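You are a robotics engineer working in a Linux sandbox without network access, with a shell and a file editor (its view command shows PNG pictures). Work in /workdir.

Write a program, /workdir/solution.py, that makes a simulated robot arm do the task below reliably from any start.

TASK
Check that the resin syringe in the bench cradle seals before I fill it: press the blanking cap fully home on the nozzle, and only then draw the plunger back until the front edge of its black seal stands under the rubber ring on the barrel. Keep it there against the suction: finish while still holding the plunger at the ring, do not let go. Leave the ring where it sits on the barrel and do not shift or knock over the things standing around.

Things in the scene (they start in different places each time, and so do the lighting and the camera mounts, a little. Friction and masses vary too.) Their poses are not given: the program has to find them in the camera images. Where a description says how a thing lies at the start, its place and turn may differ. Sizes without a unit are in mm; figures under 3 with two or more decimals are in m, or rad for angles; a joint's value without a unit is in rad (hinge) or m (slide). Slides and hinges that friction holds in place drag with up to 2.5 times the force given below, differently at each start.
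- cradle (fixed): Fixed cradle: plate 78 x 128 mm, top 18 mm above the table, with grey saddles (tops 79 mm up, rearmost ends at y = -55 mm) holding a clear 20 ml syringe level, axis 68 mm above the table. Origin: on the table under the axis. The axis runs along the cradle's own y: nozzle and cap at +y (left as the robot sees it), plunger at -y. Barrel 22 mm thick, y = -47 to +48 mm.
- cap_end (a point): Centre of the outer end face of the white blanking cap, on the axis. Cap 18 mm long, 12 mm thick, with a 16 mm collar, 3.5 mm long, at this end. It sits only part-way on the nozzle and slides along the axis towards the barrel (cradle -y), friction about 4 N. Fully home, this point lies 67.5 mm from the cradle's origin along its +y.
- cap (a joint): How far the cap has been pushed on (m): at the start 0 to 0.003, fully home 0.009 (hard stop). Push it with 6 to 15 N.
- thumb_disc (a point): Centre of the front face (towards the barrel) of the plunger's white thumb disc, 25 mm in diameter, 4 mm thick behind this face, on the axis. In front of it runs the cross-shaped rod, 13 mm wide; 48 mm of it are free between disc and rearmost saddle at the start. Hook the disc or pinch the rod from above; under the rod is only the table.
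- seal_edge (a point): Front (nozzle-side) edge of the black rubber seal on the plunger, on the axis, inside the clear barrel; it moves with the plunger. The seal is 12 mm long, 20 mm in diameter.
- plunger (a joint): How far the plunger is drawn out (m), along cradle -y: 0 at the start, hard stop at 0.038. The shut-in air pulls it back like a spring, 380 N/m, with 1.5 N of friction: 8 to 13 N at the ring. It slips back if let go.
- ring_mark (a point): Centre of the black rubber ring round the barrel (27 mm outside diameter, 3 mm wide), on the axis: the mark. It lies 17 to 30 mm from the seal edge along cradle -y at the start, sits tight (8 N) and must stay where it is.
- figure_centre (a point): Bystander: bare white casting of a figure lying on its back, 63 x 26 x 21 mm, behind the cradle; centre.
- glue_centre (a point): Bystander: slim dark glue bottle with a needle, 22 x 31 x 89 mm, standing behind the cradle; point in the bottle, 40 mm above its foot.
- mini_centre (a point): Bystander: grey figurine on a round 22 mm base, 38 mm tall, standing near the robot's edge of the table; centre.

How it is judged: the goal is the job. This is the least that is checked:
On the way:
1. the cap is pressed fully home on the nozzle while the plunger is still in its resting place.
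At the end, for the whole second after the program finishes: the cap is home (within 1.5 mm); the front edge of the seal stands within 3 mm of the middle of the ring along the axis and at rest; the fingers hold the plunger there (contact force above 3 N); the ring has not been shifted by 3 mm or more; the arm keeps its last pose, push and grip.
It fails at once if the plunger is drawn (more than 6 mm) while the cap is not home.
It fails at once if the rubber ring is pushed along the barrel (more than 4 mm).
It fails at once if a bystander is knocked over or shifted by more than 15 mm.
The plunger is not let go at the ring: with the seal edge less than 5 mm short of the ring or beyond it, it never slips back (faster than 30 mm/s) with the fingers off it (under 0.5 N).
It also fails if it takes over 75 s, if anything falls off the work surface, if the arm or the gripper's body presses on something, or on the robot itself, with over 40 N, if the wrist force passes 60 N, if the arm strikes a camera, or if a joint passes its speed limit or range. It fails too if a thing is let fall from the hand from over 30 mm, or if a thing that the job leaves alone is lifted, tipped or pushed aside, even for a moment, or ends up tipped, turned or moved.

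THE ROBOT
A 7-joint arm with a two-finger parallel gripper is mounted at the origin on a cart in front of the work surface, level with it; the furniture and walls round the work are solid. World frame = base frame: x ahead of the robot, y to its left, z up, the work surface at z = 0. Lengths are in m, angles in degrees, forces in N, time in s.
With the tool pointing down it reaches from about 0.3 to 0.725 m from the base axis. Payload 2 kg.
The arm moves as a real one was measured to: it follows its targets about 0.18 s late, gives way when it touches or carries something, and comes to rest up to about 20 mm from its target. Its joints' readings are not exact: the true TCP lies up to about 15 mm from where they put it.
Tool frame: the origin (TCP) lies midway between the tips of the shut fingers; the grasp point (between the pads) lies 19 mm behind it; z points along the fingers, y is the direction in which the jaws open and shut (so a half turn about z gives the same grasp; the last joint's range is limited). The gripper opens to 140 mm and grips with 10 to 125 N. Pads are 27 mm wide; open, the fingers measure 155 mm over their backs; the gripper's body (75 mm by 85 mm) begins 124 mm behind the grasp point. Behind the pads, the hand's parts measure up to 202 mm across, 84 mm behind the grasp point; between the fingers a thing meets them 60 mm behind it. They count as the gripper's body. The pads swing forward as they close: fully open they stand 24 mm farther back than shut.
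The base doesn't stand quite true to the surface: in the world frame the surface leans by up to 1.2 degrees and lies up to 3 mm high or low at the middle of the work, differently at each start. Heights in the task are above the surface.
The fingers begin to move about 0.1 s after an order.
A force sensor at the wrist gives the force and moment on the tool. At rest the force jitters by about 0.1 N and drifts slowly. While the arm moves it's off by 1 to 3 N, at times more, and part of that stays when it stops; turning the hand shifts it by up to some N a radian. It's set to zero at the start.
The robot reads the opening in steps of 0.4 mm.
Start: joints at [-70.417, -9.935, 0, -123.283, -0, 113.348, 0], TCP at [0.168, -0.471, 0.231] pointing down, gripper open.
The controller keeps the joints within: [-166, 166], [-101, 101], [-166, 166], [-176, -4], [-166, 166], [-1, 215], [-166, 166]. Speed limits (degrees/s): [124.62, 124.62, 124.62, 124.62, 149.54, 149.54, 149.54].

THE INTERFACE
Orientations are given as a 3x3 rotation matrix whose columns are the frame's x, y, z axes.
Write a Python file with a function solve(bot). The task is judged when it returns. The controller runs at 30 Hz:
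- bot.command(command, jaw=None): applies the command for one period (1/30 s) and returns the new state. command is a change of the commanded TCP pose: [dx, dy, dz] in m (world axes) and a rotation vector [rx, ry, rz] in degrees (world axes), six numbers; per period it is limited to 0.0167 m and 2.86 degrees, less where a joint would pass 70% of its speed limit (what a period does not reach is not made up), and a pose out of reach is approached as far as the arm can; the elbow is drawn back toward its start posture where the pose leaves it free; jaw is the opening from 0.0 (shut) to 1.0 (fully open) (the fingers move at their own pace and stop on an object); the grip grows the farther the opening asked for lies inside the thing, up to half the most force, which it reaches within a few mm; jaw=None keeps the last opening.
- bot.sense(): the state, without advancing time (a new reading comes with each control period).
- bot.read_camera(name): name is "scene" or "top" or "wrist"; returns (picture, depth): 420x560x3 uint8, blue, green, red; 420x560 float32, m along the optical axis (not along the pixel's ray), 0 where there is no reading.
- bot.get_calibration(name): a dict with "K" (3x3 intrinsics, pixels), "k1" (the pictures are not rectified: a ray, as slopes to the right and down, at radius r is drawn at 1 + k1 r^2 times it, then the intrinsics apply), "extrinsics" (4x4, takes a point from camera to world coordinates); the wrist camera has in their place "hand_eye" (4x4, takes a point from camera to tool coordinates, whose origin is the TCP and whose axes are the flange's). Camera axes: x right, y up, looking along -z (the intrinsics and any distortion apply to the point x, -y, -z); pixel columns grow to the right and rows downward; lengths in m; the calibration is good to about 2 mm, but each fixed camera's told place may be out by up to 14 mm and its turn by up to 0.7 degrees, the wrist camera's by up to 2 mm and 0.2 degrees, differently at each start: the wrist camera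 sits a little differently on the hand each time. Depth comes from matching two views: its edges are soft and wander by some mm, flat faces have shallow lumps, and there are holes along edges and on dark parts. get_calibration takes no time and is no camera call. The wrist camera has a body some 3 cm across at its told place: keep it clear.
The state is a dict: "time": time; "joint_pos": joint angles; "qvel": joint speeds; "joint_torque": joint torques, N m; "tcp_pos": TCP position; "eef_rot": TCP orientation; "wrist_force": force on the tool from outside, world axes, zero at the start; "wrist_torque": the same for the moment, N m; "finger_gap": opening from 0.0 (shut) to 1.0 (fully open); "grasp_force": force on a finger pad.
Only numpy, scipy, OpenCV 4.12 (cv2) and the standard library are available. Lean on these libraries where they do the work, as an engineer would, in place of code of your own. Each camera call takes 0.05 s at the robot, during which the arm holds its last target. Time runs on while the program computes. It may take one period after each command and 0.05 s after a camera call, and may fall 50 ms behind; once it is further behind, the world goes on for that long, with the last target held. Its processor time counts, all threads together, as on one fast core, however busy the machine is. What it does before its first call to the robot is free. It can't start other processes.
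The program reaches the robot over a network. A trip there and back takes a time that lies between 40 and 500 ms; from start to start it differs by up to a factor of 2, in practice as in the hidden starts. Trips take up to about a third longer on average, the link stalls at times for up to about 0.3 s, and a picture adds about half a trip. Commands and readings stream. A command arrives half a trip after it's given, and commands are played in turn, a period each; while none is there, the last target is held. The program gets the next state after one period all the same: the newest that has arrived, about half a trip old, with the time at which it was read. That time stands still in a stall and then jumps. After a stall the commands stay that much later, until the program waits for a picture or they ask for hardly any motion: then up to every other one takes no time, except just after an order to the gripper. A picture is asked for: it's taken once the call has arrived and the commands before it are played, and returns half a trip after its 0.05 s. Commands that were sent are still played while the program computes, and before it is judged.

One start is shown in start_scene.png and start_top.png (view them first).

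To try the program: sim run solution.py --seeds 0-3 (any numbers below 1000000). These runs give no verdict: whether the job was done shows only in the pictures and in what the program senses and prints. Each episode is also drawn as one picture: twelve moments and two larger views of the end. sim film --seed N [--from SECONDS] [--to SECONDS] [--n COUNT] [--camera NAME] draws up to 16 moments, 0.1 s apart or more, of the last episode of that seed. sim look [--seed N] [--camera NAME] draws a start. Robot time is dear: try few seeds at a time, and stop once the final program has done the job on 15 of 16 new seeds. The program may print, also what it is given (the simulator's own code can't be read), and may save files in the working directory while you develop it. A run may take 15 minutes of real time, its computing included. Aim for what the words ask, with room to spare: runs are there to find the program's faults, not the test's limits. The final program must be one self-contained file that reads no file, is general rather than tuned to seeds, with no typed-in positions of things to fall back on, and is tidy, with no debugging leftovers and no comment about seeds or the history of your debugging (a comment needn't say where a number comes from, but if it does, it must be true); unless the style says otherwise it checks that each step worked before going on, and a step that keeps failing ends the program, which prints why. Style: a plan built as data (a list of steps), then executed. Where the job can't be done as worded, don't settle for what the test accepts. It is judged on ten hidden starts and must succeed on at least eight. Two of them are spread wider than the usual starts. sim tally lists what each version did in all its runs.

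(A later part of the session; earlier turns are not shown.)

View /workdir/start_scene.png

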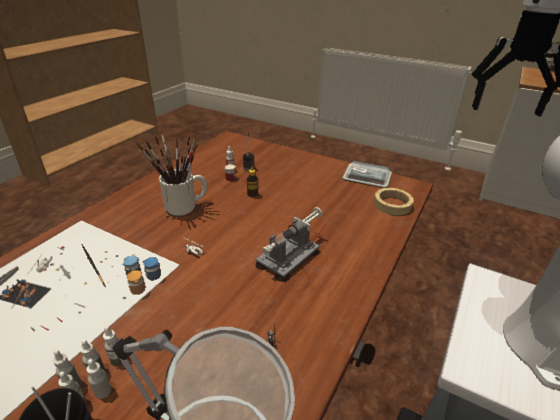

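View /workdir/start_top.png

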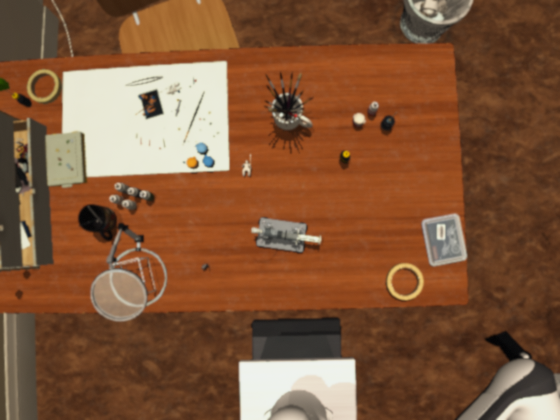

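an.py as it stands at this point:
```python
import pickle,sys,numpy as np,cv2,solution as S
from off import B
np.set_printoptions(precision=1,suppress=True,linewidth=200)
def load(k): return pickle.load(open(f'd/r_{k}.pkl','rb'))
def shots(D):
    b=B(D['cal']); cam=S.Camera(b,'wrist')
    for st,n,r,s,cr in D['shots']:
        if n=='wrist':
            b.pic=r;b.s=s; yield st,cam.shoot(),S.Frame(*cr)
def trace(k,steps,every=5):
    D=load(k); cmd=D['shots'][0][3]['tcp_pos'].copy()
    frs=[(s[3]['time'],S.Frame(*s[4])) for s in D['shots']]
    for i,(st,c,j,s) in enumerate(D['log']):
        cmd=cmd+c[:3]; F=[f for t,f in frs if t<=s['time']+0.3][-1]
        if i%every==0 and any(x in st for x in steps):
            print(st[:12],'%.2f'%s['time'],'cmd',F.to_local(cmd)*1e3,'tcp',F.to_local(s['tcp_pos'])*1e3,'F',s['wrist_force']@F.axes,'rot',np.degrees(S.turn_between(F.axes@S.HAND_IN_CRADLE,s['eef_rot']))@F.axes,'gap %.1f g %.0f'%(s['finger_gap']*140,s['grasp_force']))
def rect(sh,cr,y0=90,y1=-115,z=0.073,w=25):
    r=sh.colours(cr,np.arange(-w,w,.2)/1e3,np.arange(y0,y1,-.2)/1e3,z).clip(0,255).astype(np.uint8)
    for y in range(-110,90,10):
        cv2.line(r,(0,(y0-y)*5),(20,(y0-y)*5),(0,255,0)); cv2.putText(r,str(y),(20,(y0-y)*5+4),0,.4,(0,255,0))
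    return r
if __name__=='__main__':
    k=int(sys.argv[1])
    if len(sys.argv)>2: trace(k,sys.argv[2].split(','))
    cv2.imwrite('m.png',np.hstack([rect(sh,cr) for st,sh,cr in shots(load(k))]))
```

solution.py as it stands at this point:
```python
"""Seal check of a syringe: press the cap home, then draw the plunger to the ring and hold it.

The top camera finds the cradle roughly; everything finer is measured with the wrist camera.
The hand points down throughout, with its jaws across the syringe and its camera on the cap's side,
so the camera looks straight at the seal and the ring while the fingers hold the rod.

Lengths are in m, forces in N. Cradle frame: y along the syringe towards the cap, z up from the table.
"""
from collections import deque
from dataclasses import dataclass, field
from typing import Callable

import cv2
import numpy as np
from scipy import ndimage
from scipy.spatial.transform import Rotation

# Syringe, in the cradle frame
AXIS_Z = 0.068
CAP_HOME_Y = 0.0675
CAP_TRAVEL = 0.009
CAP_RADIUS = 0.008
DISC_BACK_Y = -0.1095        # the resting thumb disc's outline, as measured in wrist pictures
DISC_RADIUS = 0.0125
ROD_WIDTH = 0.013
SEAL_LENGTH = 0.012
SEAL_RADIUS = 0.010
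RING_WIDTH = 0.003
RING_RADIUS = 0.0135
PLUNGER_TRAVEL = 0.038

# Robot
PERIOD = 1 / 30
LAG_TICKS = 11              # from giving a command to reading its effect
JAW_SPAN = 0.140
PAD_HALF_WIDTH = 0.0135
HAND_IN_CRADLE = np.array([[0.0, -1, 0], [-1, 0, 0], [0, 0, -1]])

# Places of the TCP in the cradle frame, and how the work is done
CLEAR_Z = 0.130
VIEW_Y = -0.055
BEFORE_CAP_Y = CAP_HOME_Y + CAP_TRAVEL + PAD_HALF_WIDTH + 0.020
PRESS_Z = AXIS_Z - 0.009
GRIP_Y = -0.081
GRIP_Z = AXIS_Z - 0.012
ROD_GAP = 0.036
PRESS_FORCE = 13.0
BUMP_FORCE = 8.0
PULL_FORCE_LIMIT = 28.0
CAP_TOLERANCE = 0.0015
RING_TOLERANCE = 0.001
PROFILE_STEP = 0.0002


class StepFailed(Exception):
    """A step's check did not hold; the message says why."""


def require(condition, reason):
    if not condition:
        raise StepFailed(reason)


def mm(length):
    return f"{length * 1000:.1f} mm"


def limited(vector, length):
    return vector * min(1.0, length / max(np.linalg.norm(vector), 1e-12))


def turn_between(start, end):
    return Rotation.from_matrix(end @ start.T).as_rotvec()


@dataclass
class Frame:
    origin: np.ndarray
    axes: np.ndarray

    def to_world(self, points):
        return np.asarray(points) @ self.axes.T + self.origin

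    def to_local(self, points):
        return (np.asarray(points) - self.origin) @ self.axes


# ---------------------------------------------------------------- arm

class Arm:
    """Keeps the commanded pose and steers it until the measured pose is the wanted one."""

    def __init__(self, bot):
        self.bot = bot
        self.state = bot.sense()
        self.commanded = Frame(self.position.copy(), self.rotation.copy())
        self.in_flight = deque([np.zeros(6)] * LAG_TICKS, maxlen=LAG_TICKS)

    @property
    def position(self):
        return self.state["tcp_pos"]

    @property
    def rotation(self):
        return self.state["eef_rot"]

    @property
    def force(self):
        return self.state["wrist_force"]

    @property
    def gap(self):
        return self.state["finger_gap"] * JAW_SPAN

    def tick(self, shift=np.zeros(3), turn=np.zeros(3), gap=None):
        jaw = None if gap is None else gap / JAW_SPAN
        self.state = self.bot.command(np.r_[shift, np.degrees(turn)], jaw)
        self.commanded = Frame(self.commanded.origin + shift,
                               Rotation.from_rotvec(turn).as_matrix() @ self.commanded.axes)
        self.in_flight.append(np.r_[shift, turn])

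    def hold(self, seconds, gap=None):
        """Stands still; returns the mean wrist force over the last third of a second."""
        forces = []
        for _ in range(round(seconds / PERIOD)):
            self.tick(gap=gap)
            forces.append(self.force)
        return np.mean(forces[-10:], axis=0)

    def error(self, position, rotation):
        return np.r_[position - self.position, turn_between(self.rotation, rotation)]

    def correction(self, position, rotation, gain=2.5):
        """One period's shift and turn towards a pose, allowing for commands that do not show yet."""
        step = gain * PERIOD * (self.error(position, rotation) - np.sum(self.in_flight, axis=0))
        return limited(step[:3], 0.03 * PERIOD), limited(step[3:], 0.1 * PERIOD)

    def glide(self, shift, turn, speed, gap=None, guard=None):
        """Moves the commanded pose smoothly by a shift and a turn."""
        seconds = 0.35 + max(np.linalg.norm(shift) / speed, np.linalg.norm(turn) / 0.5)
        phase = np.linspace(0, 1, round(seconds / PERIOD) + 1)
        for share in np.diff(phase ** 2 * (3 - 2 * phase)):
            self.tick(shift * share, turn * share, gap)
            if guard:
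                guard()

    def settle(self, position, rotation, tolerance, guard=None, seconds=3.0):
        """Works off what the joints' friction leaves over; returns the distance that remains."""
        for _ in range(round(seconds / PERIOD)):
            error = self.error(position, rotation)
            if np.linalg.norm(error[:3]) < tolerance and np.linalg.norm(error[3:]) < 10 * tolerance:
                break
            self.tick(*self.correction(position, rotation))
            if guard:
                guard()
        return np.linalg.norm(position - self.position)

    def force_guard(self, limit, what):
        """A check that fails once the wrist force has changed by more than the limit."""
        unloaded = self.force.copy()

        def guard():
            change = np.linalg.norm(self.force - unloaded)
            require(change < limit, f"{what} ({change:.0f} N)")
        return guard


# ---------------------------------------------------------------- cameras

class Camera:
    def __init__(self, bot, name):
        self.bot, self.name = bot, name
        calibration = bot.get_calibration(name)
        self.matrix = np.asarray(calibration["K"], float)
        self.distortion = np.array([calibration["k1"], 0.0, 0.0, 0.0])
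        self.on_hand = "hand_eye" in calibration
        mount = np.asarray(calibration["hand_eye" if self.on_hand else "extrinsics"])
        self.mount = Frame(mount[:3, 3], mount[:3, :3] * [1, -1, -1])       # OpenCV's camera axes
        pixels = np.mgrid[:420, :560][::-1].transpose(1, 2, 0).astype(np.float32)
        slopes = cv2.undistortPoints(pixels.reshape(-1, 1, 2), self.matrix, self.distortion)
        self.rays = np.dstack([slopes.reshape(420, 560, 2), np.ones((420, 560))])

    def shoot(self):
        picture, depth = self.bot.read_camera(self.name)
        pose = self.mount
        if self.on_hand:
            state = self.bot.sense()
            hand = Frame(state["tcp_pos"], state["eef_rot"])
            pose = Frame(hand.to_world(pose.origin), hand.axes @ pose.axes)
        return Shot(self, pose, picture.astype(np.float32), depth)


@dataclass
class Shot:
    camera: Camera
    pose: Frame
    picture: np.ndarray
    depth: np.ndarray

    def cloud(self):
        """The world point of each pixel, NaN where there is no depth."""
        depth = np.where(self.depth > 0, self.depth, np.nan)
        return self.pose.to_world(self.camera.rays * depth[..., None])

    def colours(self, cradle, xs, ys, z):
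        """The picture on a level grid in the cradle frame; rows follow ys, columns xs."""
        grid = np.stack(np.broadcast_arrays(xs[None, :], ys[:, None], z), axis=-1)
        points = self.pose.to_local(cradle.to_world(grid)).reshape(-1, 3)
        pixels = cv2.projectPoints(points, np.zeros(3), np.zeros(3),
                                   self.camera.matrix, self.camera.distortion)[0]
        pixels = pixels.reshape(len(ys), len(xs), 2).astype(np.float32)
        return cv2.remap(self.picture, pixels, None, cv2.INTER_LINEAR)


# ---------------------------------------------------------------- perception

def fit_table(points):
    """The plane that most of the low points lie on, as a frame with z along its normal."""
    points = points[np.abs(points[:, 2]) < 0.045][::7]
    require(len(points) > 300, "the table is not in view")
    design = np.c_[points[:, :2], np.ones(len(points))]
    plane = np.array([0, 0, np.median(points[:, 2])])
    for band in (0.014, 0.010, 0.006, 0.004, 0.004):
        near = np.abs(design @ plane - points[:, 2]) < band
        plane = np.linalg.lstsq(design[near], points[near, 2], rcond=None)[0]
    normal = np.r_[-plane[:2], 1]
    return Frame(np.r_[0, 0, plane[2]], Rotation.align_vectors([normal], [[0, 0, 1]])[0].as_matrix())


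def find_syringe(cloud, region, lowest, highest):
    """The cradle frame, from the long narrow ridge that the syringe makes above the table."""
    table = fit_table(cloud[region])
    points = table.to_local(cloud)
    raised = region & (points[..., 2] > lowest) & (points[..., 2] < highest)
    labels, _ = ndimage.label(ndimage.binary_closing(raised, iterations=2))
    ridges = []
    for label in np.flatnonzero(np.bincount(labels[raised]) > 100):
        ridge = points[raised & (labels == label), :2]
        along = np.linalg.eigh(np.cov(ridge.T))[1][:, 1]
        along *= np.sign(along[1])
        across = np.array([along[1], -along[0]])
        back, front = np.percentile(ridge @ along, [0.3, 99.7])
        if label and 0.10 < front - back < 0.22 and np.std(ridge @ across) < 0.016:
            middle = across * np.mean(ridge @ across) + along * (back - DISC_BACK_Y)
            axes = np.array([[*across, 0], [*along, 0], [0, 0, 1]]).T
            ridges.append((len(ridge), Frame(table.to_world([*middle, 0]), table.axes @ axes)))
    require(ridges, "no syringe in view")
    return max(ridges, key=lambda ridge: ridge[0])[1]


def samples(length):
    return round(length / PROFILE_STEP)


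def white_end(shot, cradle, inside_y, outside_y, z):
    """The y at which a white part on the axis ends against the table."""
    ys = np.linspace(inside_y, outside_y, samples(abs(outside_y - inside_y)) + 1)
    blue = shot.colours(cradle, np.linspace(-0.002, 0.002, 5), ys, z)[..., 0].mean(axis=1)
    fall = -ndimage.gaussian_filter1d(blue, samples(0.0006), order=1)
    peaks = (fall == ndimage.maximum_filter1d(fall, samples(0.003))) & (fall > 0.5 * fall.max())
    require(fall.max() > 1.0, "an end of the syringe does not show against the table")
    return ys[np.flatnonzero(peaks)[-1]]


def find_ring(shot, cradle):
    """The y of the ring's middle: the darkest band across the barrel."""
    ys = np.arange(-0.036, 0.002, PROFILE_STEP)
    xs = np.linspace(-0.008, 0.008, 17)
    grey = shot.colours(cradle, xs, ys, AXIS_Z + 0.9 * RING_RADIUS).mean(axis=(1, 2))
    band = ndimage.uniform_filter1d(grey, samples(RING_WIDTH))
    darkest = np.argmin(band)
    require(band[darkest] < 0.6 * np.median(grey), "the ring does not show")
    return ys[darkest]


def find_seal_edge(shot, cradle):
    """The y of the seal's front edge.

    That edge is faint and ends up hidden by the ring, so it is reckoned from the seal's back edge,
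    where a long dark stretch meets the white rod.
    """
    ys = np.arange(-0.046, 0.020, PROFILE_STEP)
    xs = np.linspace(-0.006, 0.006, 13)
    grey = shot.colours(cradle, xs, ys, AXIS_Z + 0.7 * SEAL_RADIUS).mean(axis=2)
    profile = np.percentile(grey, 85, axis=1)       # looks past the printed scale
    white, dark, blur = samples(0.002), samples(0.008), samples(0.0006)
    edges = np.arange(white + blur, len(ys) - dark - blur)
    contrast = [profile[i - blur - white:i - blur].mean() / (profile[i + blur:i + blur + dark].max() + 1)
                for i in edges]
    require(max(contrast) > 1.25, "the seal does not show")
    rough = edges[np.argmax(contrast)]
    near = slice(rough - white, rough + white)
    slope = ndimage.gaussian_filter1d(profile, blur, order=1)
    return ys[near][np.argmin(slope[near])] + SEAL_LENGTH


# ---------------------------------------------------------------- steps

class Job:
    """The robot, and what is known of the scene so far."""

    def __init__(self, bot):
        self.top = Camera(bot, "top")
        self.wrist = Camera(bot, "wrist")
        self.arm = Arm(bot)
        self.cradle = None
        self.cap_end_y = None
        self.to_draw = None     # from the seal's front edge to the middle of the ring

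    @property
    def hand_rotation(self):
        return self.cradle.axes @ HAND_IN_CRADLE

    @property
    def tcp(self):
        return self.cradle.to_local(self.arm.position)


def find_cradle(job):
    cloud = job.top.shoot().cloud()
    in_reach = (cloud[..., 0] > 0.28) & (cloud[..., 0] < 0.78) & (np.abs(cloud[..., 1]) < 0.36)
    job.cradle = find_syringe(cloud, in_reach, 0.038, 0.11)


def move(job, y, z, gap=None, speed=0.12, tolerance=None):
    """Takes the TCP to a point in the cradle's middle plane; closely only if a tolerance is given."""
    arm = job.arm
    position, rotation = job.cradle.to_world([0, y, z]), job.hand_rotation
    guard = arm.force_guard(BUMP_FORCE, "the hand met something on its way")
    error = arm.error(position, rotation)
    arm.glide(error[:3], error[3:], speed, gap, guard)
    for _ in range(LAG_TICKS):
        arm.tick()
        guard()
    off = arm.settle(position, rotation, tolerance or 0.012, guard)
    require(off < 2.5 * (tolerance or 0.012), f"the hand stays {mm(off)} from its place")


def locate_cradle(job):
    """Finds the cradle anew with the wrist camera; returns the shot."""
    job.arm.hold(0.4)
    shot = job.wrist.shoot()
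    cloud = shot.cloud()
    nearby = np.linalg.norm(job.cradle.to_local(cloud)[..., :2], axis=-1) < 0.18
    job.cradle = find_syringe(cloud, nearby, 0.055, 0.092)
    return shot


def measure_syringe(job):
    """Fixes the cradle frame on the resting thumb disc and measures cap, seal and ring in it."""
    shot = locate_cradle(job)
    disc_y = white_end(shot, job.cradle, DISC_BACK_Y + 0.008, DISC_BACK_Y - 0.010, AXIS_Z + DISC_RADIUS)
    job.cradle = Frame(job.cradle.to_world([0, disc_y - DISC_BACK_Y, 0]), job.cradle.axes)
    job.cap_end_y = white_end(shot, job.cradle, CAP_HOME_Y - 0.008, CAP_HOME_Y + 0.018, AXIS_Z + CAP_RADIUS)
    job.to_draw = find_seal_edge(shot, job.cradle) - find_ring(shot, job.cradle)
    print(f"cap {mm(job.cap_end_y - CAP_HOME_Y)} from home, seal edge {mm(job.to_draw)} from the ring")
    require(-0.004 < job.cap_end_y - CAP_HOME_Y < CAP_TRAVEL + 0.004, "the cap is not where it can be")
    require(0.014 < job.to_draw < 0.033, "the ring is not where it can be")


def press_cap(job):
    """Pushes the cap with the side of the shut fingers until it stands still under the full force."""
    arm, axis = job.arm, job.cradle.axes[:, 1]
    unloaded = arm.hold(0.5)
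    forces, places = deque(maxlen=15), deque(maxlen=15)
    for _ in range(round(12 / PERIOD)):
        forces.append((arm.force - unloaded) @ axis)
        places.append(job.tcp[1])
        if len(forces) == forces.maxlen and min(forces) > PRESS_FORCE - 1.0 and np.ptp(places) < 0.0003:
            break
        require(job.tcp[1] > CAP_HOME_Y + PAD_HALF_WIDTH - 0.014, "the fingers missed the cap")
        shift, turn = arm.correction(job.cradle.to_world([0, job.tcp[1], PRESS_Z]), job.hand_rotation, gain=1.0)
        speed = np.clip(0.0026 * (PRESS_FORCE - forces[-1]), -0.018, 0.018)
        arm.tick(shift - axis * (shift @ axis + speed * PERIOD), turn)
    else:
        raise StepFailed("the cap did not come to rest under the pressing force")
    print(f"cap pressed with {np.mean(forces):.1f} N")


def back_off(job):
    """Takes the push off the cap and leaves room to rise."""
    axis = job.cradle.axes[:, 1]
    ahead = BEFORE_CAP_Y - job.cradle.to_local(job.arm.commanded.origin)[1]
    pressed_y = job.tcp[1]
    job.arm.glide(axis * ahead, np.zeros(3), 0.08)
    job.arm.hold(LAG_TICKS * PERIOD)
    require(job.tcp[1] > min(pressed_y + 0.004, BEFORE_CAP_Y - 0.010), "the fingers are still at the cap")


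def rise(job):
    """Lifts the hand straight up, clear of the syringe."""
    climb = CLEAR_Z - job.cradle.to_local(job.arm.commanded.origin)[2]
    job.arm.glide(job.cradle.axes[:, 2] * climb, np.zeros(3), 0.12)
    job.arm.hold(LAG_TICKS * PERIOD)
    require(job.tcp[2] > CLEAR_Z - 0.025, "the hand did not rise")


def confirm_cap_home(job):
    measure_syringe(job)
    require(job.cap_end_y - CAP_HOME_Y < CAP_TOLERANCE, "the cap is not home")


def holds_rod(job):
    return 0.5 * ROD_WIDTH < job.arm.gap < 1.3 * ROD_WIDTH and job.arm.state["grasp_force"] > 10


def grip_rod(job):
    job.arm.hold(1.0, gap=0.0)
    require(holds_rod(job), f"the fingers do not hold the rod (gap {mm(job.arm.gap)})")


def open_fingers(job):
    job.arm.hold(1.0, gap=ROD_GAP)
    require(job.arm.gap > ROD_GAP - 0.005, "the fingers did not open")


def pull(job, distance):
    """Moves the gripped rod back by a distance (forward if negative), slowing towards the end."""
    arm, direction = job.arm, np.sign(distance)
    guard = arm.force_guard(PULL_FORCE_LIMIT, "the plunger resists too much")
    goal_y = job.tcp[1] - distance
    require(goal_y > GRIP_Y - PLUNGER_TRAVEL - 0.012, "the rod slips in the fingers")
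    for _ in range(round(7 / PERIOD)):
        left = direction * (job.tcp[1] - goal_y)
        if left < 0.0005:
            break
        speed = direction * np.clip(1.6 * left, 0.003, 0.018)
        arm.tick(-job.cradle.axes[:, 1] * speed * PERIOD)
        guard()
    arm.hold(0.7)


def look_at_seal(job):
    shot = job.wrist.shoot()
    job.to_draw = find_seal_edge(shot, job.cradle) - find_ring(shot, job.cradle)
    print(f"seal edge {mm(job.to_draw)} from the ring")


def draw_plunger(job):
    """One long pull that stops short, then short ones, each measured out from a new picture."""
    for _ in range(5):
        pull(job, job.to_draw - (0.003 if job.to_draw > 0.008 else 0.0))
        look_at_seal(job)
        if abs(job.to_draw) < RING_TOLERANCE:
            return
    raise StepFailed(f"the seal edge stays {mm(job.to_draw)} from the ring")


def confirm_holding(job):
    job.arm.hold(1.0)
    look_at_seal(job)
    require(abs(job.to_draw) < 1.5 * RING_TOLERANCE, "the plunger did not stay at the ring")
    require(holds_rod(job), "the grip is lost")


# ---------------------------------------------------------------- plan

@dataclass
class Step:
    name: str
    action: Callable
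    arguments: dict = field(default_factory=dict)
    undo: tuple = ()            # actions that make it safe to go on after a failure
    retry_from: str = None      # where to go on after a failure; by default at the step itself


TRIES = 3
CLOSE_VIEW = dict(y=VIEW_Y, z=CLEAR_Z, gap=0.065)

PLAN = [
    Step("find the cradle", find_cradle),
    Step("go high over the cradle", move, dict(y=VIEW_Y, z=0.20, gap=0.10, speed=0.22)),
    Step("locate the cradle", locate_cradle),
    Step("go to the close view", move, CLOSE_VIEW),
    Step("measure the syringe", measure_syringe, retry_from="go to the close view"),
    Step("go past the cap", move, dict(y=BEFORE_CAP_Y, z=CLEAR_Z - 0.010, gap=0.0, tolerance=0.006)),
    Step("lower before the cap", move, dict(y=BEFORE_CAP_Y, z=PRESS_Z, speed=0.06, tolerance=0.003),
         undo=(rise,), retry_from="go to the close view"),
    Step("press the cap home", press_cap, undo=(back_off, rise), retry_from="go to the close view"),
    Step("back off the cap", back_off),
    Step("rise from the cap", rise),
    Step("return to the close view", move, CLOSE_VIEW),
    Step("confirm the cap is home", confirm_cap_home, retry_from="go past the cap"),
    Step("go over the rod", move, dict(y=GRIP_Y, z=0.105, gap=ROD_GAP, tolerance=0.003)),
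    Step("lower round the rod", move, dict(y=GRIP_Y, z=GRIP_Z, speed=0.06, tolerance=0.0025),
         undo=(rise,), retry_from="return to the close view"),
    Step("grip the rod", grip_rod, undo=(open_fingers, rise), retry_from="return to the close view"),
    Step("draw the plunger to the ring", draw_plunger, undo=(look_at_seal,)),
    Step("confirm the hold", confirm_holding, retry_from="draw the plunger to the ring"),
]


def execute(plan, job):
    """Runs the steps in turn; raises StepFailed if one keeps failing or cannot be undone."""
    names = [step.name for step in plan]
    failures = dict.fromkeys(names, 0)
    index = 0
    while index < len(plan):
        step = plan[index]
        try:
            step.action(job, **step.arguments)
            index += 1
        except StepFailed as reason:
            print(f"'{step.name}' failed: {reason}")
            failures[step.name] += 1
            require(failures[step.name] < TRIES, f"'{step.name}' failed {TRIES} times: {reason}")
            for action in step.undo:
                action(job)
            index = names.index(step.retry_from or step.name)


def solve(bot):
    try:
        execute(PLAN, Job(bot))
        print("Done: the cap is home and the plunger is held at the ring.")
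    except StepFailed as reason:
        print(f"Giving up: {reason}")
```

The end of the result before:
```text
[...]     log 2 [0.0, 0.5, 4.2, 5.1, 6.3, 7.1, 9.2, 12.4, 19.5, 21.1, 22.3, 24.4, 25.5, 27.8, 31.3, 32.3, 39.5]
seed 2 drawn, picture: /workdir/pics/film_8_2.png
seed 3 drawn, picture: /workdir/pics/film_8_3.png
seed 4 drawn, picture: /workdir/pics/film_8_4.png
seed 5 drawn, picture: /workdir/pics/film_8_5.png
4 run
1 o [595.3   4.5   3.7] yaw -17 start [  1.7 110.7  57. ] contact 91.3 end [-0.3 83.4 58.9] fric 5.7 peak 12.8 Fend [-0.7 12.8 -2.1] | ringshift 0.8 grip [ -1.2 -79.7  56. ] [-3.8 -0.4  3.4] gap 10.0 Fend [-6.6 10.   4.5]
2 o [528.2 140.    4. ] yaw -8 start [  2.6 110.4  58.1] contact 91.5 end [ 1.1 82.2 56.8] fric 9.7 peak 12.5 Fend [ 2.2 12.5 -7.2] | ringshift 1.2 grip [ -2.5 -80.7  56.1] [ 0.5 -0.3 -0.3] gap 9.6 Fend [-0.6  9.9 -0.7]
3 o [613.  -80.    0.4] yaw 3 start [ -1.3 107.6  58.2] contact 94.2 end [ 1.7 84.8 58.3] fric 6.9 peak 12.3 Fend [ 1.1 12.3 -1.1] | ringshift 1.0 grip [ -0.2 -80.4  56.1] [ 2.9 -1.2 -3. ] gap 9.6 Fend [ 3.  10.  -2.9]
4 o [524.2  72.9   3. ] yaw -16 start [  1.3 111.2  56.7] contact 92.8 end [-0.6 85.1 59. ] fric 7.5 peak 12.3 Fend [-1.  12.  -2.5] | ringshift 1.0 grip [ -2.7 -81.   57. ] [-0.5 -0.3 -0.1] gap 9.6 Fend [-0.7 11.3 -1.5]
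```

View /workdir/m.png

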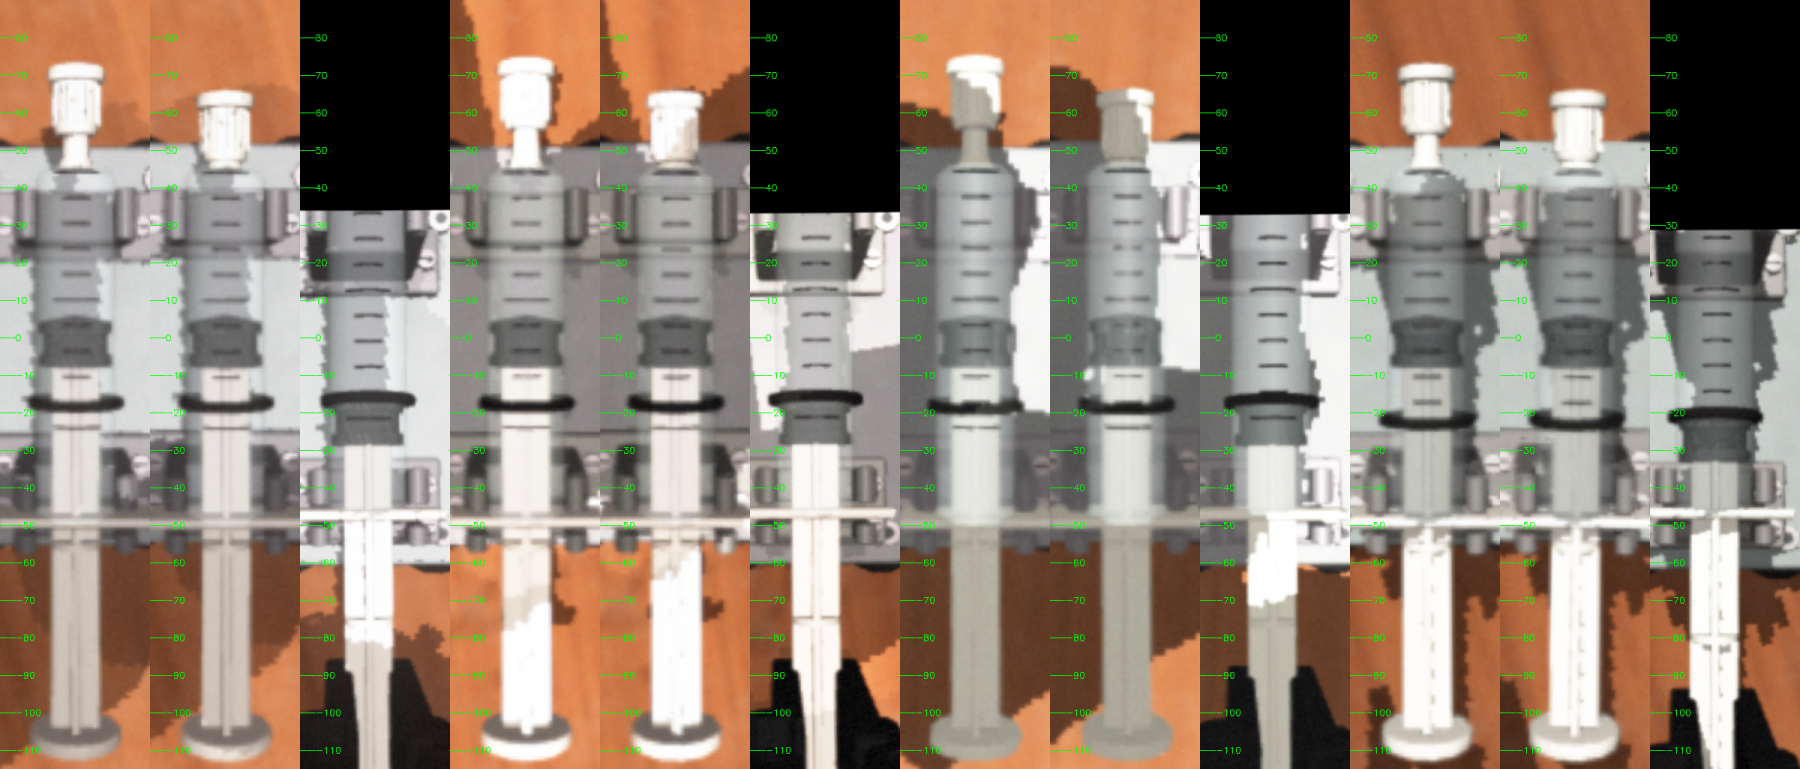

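```bash
cd /workdir; python3 - <<'E'
s=open('solution.py').read()
def rep(a,b):
    global s
    assert s.count(a)==1,a
    s=s.replace(a,b)
rep("DISC_BACK_Y = -0.1095        # the resting thumb disc's outline, as measured in wrist pictures\n","DISC_BACK_Y = -0.107        # with the plunger at rest\nDISC_TO_SEAL_EDGE = 0.1135  # from the disc's back, as measured in wrist pictures\n")
rep("        self.cap_end_y = None\n","        self.cap_travel_left = None\n        self.unloaded = None    # the wrist force read just before a contact\n")
a=s.index("def measure_syringe"); b=s.index("def back_off")
s=s[:a]+'''def measure_syringe(job):
    """Fixes the cradle frame on the resting thumb disc and measures cap, seal and ring in it."""
    shot = locate_cradle(job)
    disc_y = white_end(shot, job.cradle, DISC_BACK_Y + 0.008, DISC_BACK_Y - 0.010, AXIS_Z + DISC_RADIUS)
    job.cradle = Frame(job.cradle.to_world([0, disc_y - DISC_BACK_Y, 0]), job.cradle.axes)
    cap_y = white_end(shot, job.cradle, CAP_HOME_Y - 0.008, CAP_HOME_Y + 0.018, AXIS_Z + CAP_RADIUS)
    seal_y = find_seal_edge(shot, job.cradle)
    scale = DISC_TO_SEAL_EDGE / (seal_y - DISC_BACK_Y)      # the plunger serves as a ruler
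    job.cap_travel_left = scale * (cap_y - DISC_BACK_Y) - (CAP_HOME_Y - DISC_BACK_Y)
    job.to_draw = seal_y - find_ring(shot, job.cradle)
    print(f"cap {mm(job.cap_travel_left)} from home, seal edge {mm(job.to_draw)} from the ring")
    require(abs(scale - 1) < 0.04, "the plunger does not show at its true length")
    require(-0.004 < job.cap_travel_left < CAP_TRAVEL + 0.004, "the cap is not where it can be")
    require(0.014 < job.to_draw < 0.033, "the ring is not where it can be")


def across_axis(job, vector):
    axis = job.cradle.axes[:, 1]
    return vector - axis * (vector @ axis)


def give_way(job):
    """One period's shift that eases the force across the syringe."""
    return limited(0.001 * across_axis(job, job.arm.force - job.unloaded), 0.005) * PERIOD


def press_cap(job):
    """Pushes the cap with the side of the shut fingers until it stands still under the full force."""
    arm, axis = job.arm, job.cradle.axes[:, 1]
    job.unloaded = arm.hold(0.5)
    forces, places = deque(maxlen=15), deque(maxlen=15)
    for _ in range(round(14 / PERIOD)):
        forces.append((arm.force - job.unloaded) @ axis)
        places.append(job.tcp[1])
        if len(forces) == forces.maxlen and min(forces) > PRESS_FORCE - 1.0 and np.ptp(places) < 0.0003:
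            print(f"cap pressed with {np.mean(forces):.1f} N")
            return
        require(job.tcp[1] > CAP_HOME_Y + PAD_HALF_WIDTH - 0.014, "the fingers missed the cap")
        shift, turn = arm.correction(job.cradle.to_world([0, job.tcp[1], PRESS_Z]), job.hand_rotation, gain=1.0)
        sideways = give_way(job) if forces[-1] > TOUCH_FORCE else across_axis(job, shift)
        speed = np.clip(0.0026 * (PRESS_FORCE - forces[-1]), -0.018, 0.018)
        arm.tick(sideways - axis * speed * PERIOD, turn)
    raise StepFailed("the cap did not come to rest under the pressing force")


'''+s[b:]
rep("PRESS_FORCE = 13.0\n","TOUCH_FORCE = 3.0\nPRESS_FORCE = 13.0\n")
rep("job.cap_end_y - CAP_HOME_Y < CAP_TOLERANCE","job.cap_travel_left < CAP_TOLERANCE")
rep("    job.arm.hold(1.0, gap=0.0)\n","    job.unloaded = job.arm.hold(0.4)\n    job.arm.hold(1.0, gap=0.0)\n")
rep("arm.tick(-job.cradle.axes[:, 1] * speed * PERIOD)","arm.tick(give_way(job) - job.cradle.axes[:, 1] * speed * PERIOD)")
open('solution.py','w').write(s)
E
cat > marg.py <<'E'
from an import *
import inspect,re
src=open('solution.py').read()
src=src.replace('    require(fall.max()','    print("  fall %.1f"%fall.max(),end="")\n    require(fall.max()').replace('    require(band[darkest]','    print("  ring %.2f"%(band[darkest]/np.median(grey)),end="")\n    require(band[darkest]').replace('    require(max(contrast)','    cc=np.array(contrast);print("  seal %.2f (2nd %.2f)"%(max(contrast),cc[abs(np.arange(len(cc))-cc.argmax())>20].max()),end="")\n    require(max(contrast)').replace('print(f"cap {mm(job.cap_t','print(f" scale {scale:.3f} cap {mm(job.cap_t')
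import types; M=types.ModuleType('M'); sys.modules['M']=M; exec(src,M.__dict__)
for k in map(int,sys.argv[1:]):
    D=load(k); b=B(D['cal']); b.s=D['shots'][0][3]; j=M.Job(b); print(k)
    for st,n,r,s,cr in D['shots']:
        b.pic=r;b.s=s
        if st.startswith('find'): M.find_cradle(j)
        elif st.startswith('locate'): M.locate_cradle(j)
        elif st.startswith(('measure','confirm the cap')): M.measure_syringe(j)
        elif st.startswith('draw'): M.look_at_seal(j)
E
python3 marg.py 0 1 2 3 4
```

```text
0
  fall 16.8  fall 18.3  seal 1.69 (2nd 1.05)  ring 0.35 scale 0.987 cap 8.2 mm from home, seal edge 22.6 mm from the ring
  fall 16.9  fall 16.8  seal 1.69 (2nd 1.09)  ring 0.35 scale 0.985 cap 0.2 mm from home, seal edge 22.6 mm from the ring
  seal 1.80 (2nd 1.00)  ring 0.32seal edge 3.0 mm from the ring
  seal 1.79 (2nd 1.01)  ring 0.34seal edge 0.4 mm from the ring
1
  fall 8.8  fall 18.1  seal 1.92 (2nd 1.01)  ring 0.38 scale 0.999 cap 7.6 mm from home, seal edge 21.6 mm from the ring
  fall 11.7  fall 18.8  seal 1.92 (2nd 1.01)  ring 0.39 scale 0.999 cap 0.2 mm from home, seal edge 21.6 mm from the ring
  seal 1.95 (2nd 1.05)  ring 0.30seal edge 3.6 mm from the ring
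  seal 1.93 (2nd 1.04)  ring 0.31seal edge 0.0 mm from the ring
2
  fall 17.1  fall 19.6  seal 2.04 (2nd 1.01)  ring 0.28 scale 0.999 cap 9.0 mm from home, seal edge 21.6 mm from the ring
  fall 16.1  fall 19.1  seal 2.11 (2nd 1.01)  ring 0.27 scale 0.999 cap 0.2 mm from home, seal edge 21.6 mm from the ring
  seal 1.97 (2nd 1.00)  ring 0.20seal edge 3.4 mm from the ring
  seal 1.96 (2nd 1.00)  ring 0.22seal edge 0.0 mm from the ring
3
  fall 6.3  fall 17.3  seal 1.54 (2nd 1.01)  ring 0.30 scale 0.999 cap 9.6 mm from home, seal edge 22.2 mm from the ring
  fall 5.3  fall 11.9  seal 1.56 (2nd 1.01)  ring 0.26 scale 0.996 cap 0.2 mm from home, seal edge 22.4 mm from the ring
  seal 1.67 (2nd 1.08)  ring 0.21seal edge 3.8 mm from the ring
  seal 1.67 (2nd 1.07)  ring 0.23seal edge 0.4 mm from the ring
4
  fall 21.0  fall 20.5  seal 1.80 (2nd 1.06)  ring 0.33 scale 0.999 cap 7.2 mm from home, seal edge 26.2 mm from the ring
  fall 21.7  fall 18.6  seal 1.74 (2nd 1.05)  ring 0.33 scale 1.001 cap 0.8 mm from home, seal edge 26.0 mm from the ring
  seal 1.83 (2nd 1.24)  ring 0.27seal edge 3.2 mm from the ring
  seal 1.89 (2nd 1.21)  ring 0.28seal edge -0.2 mm from the ring
```

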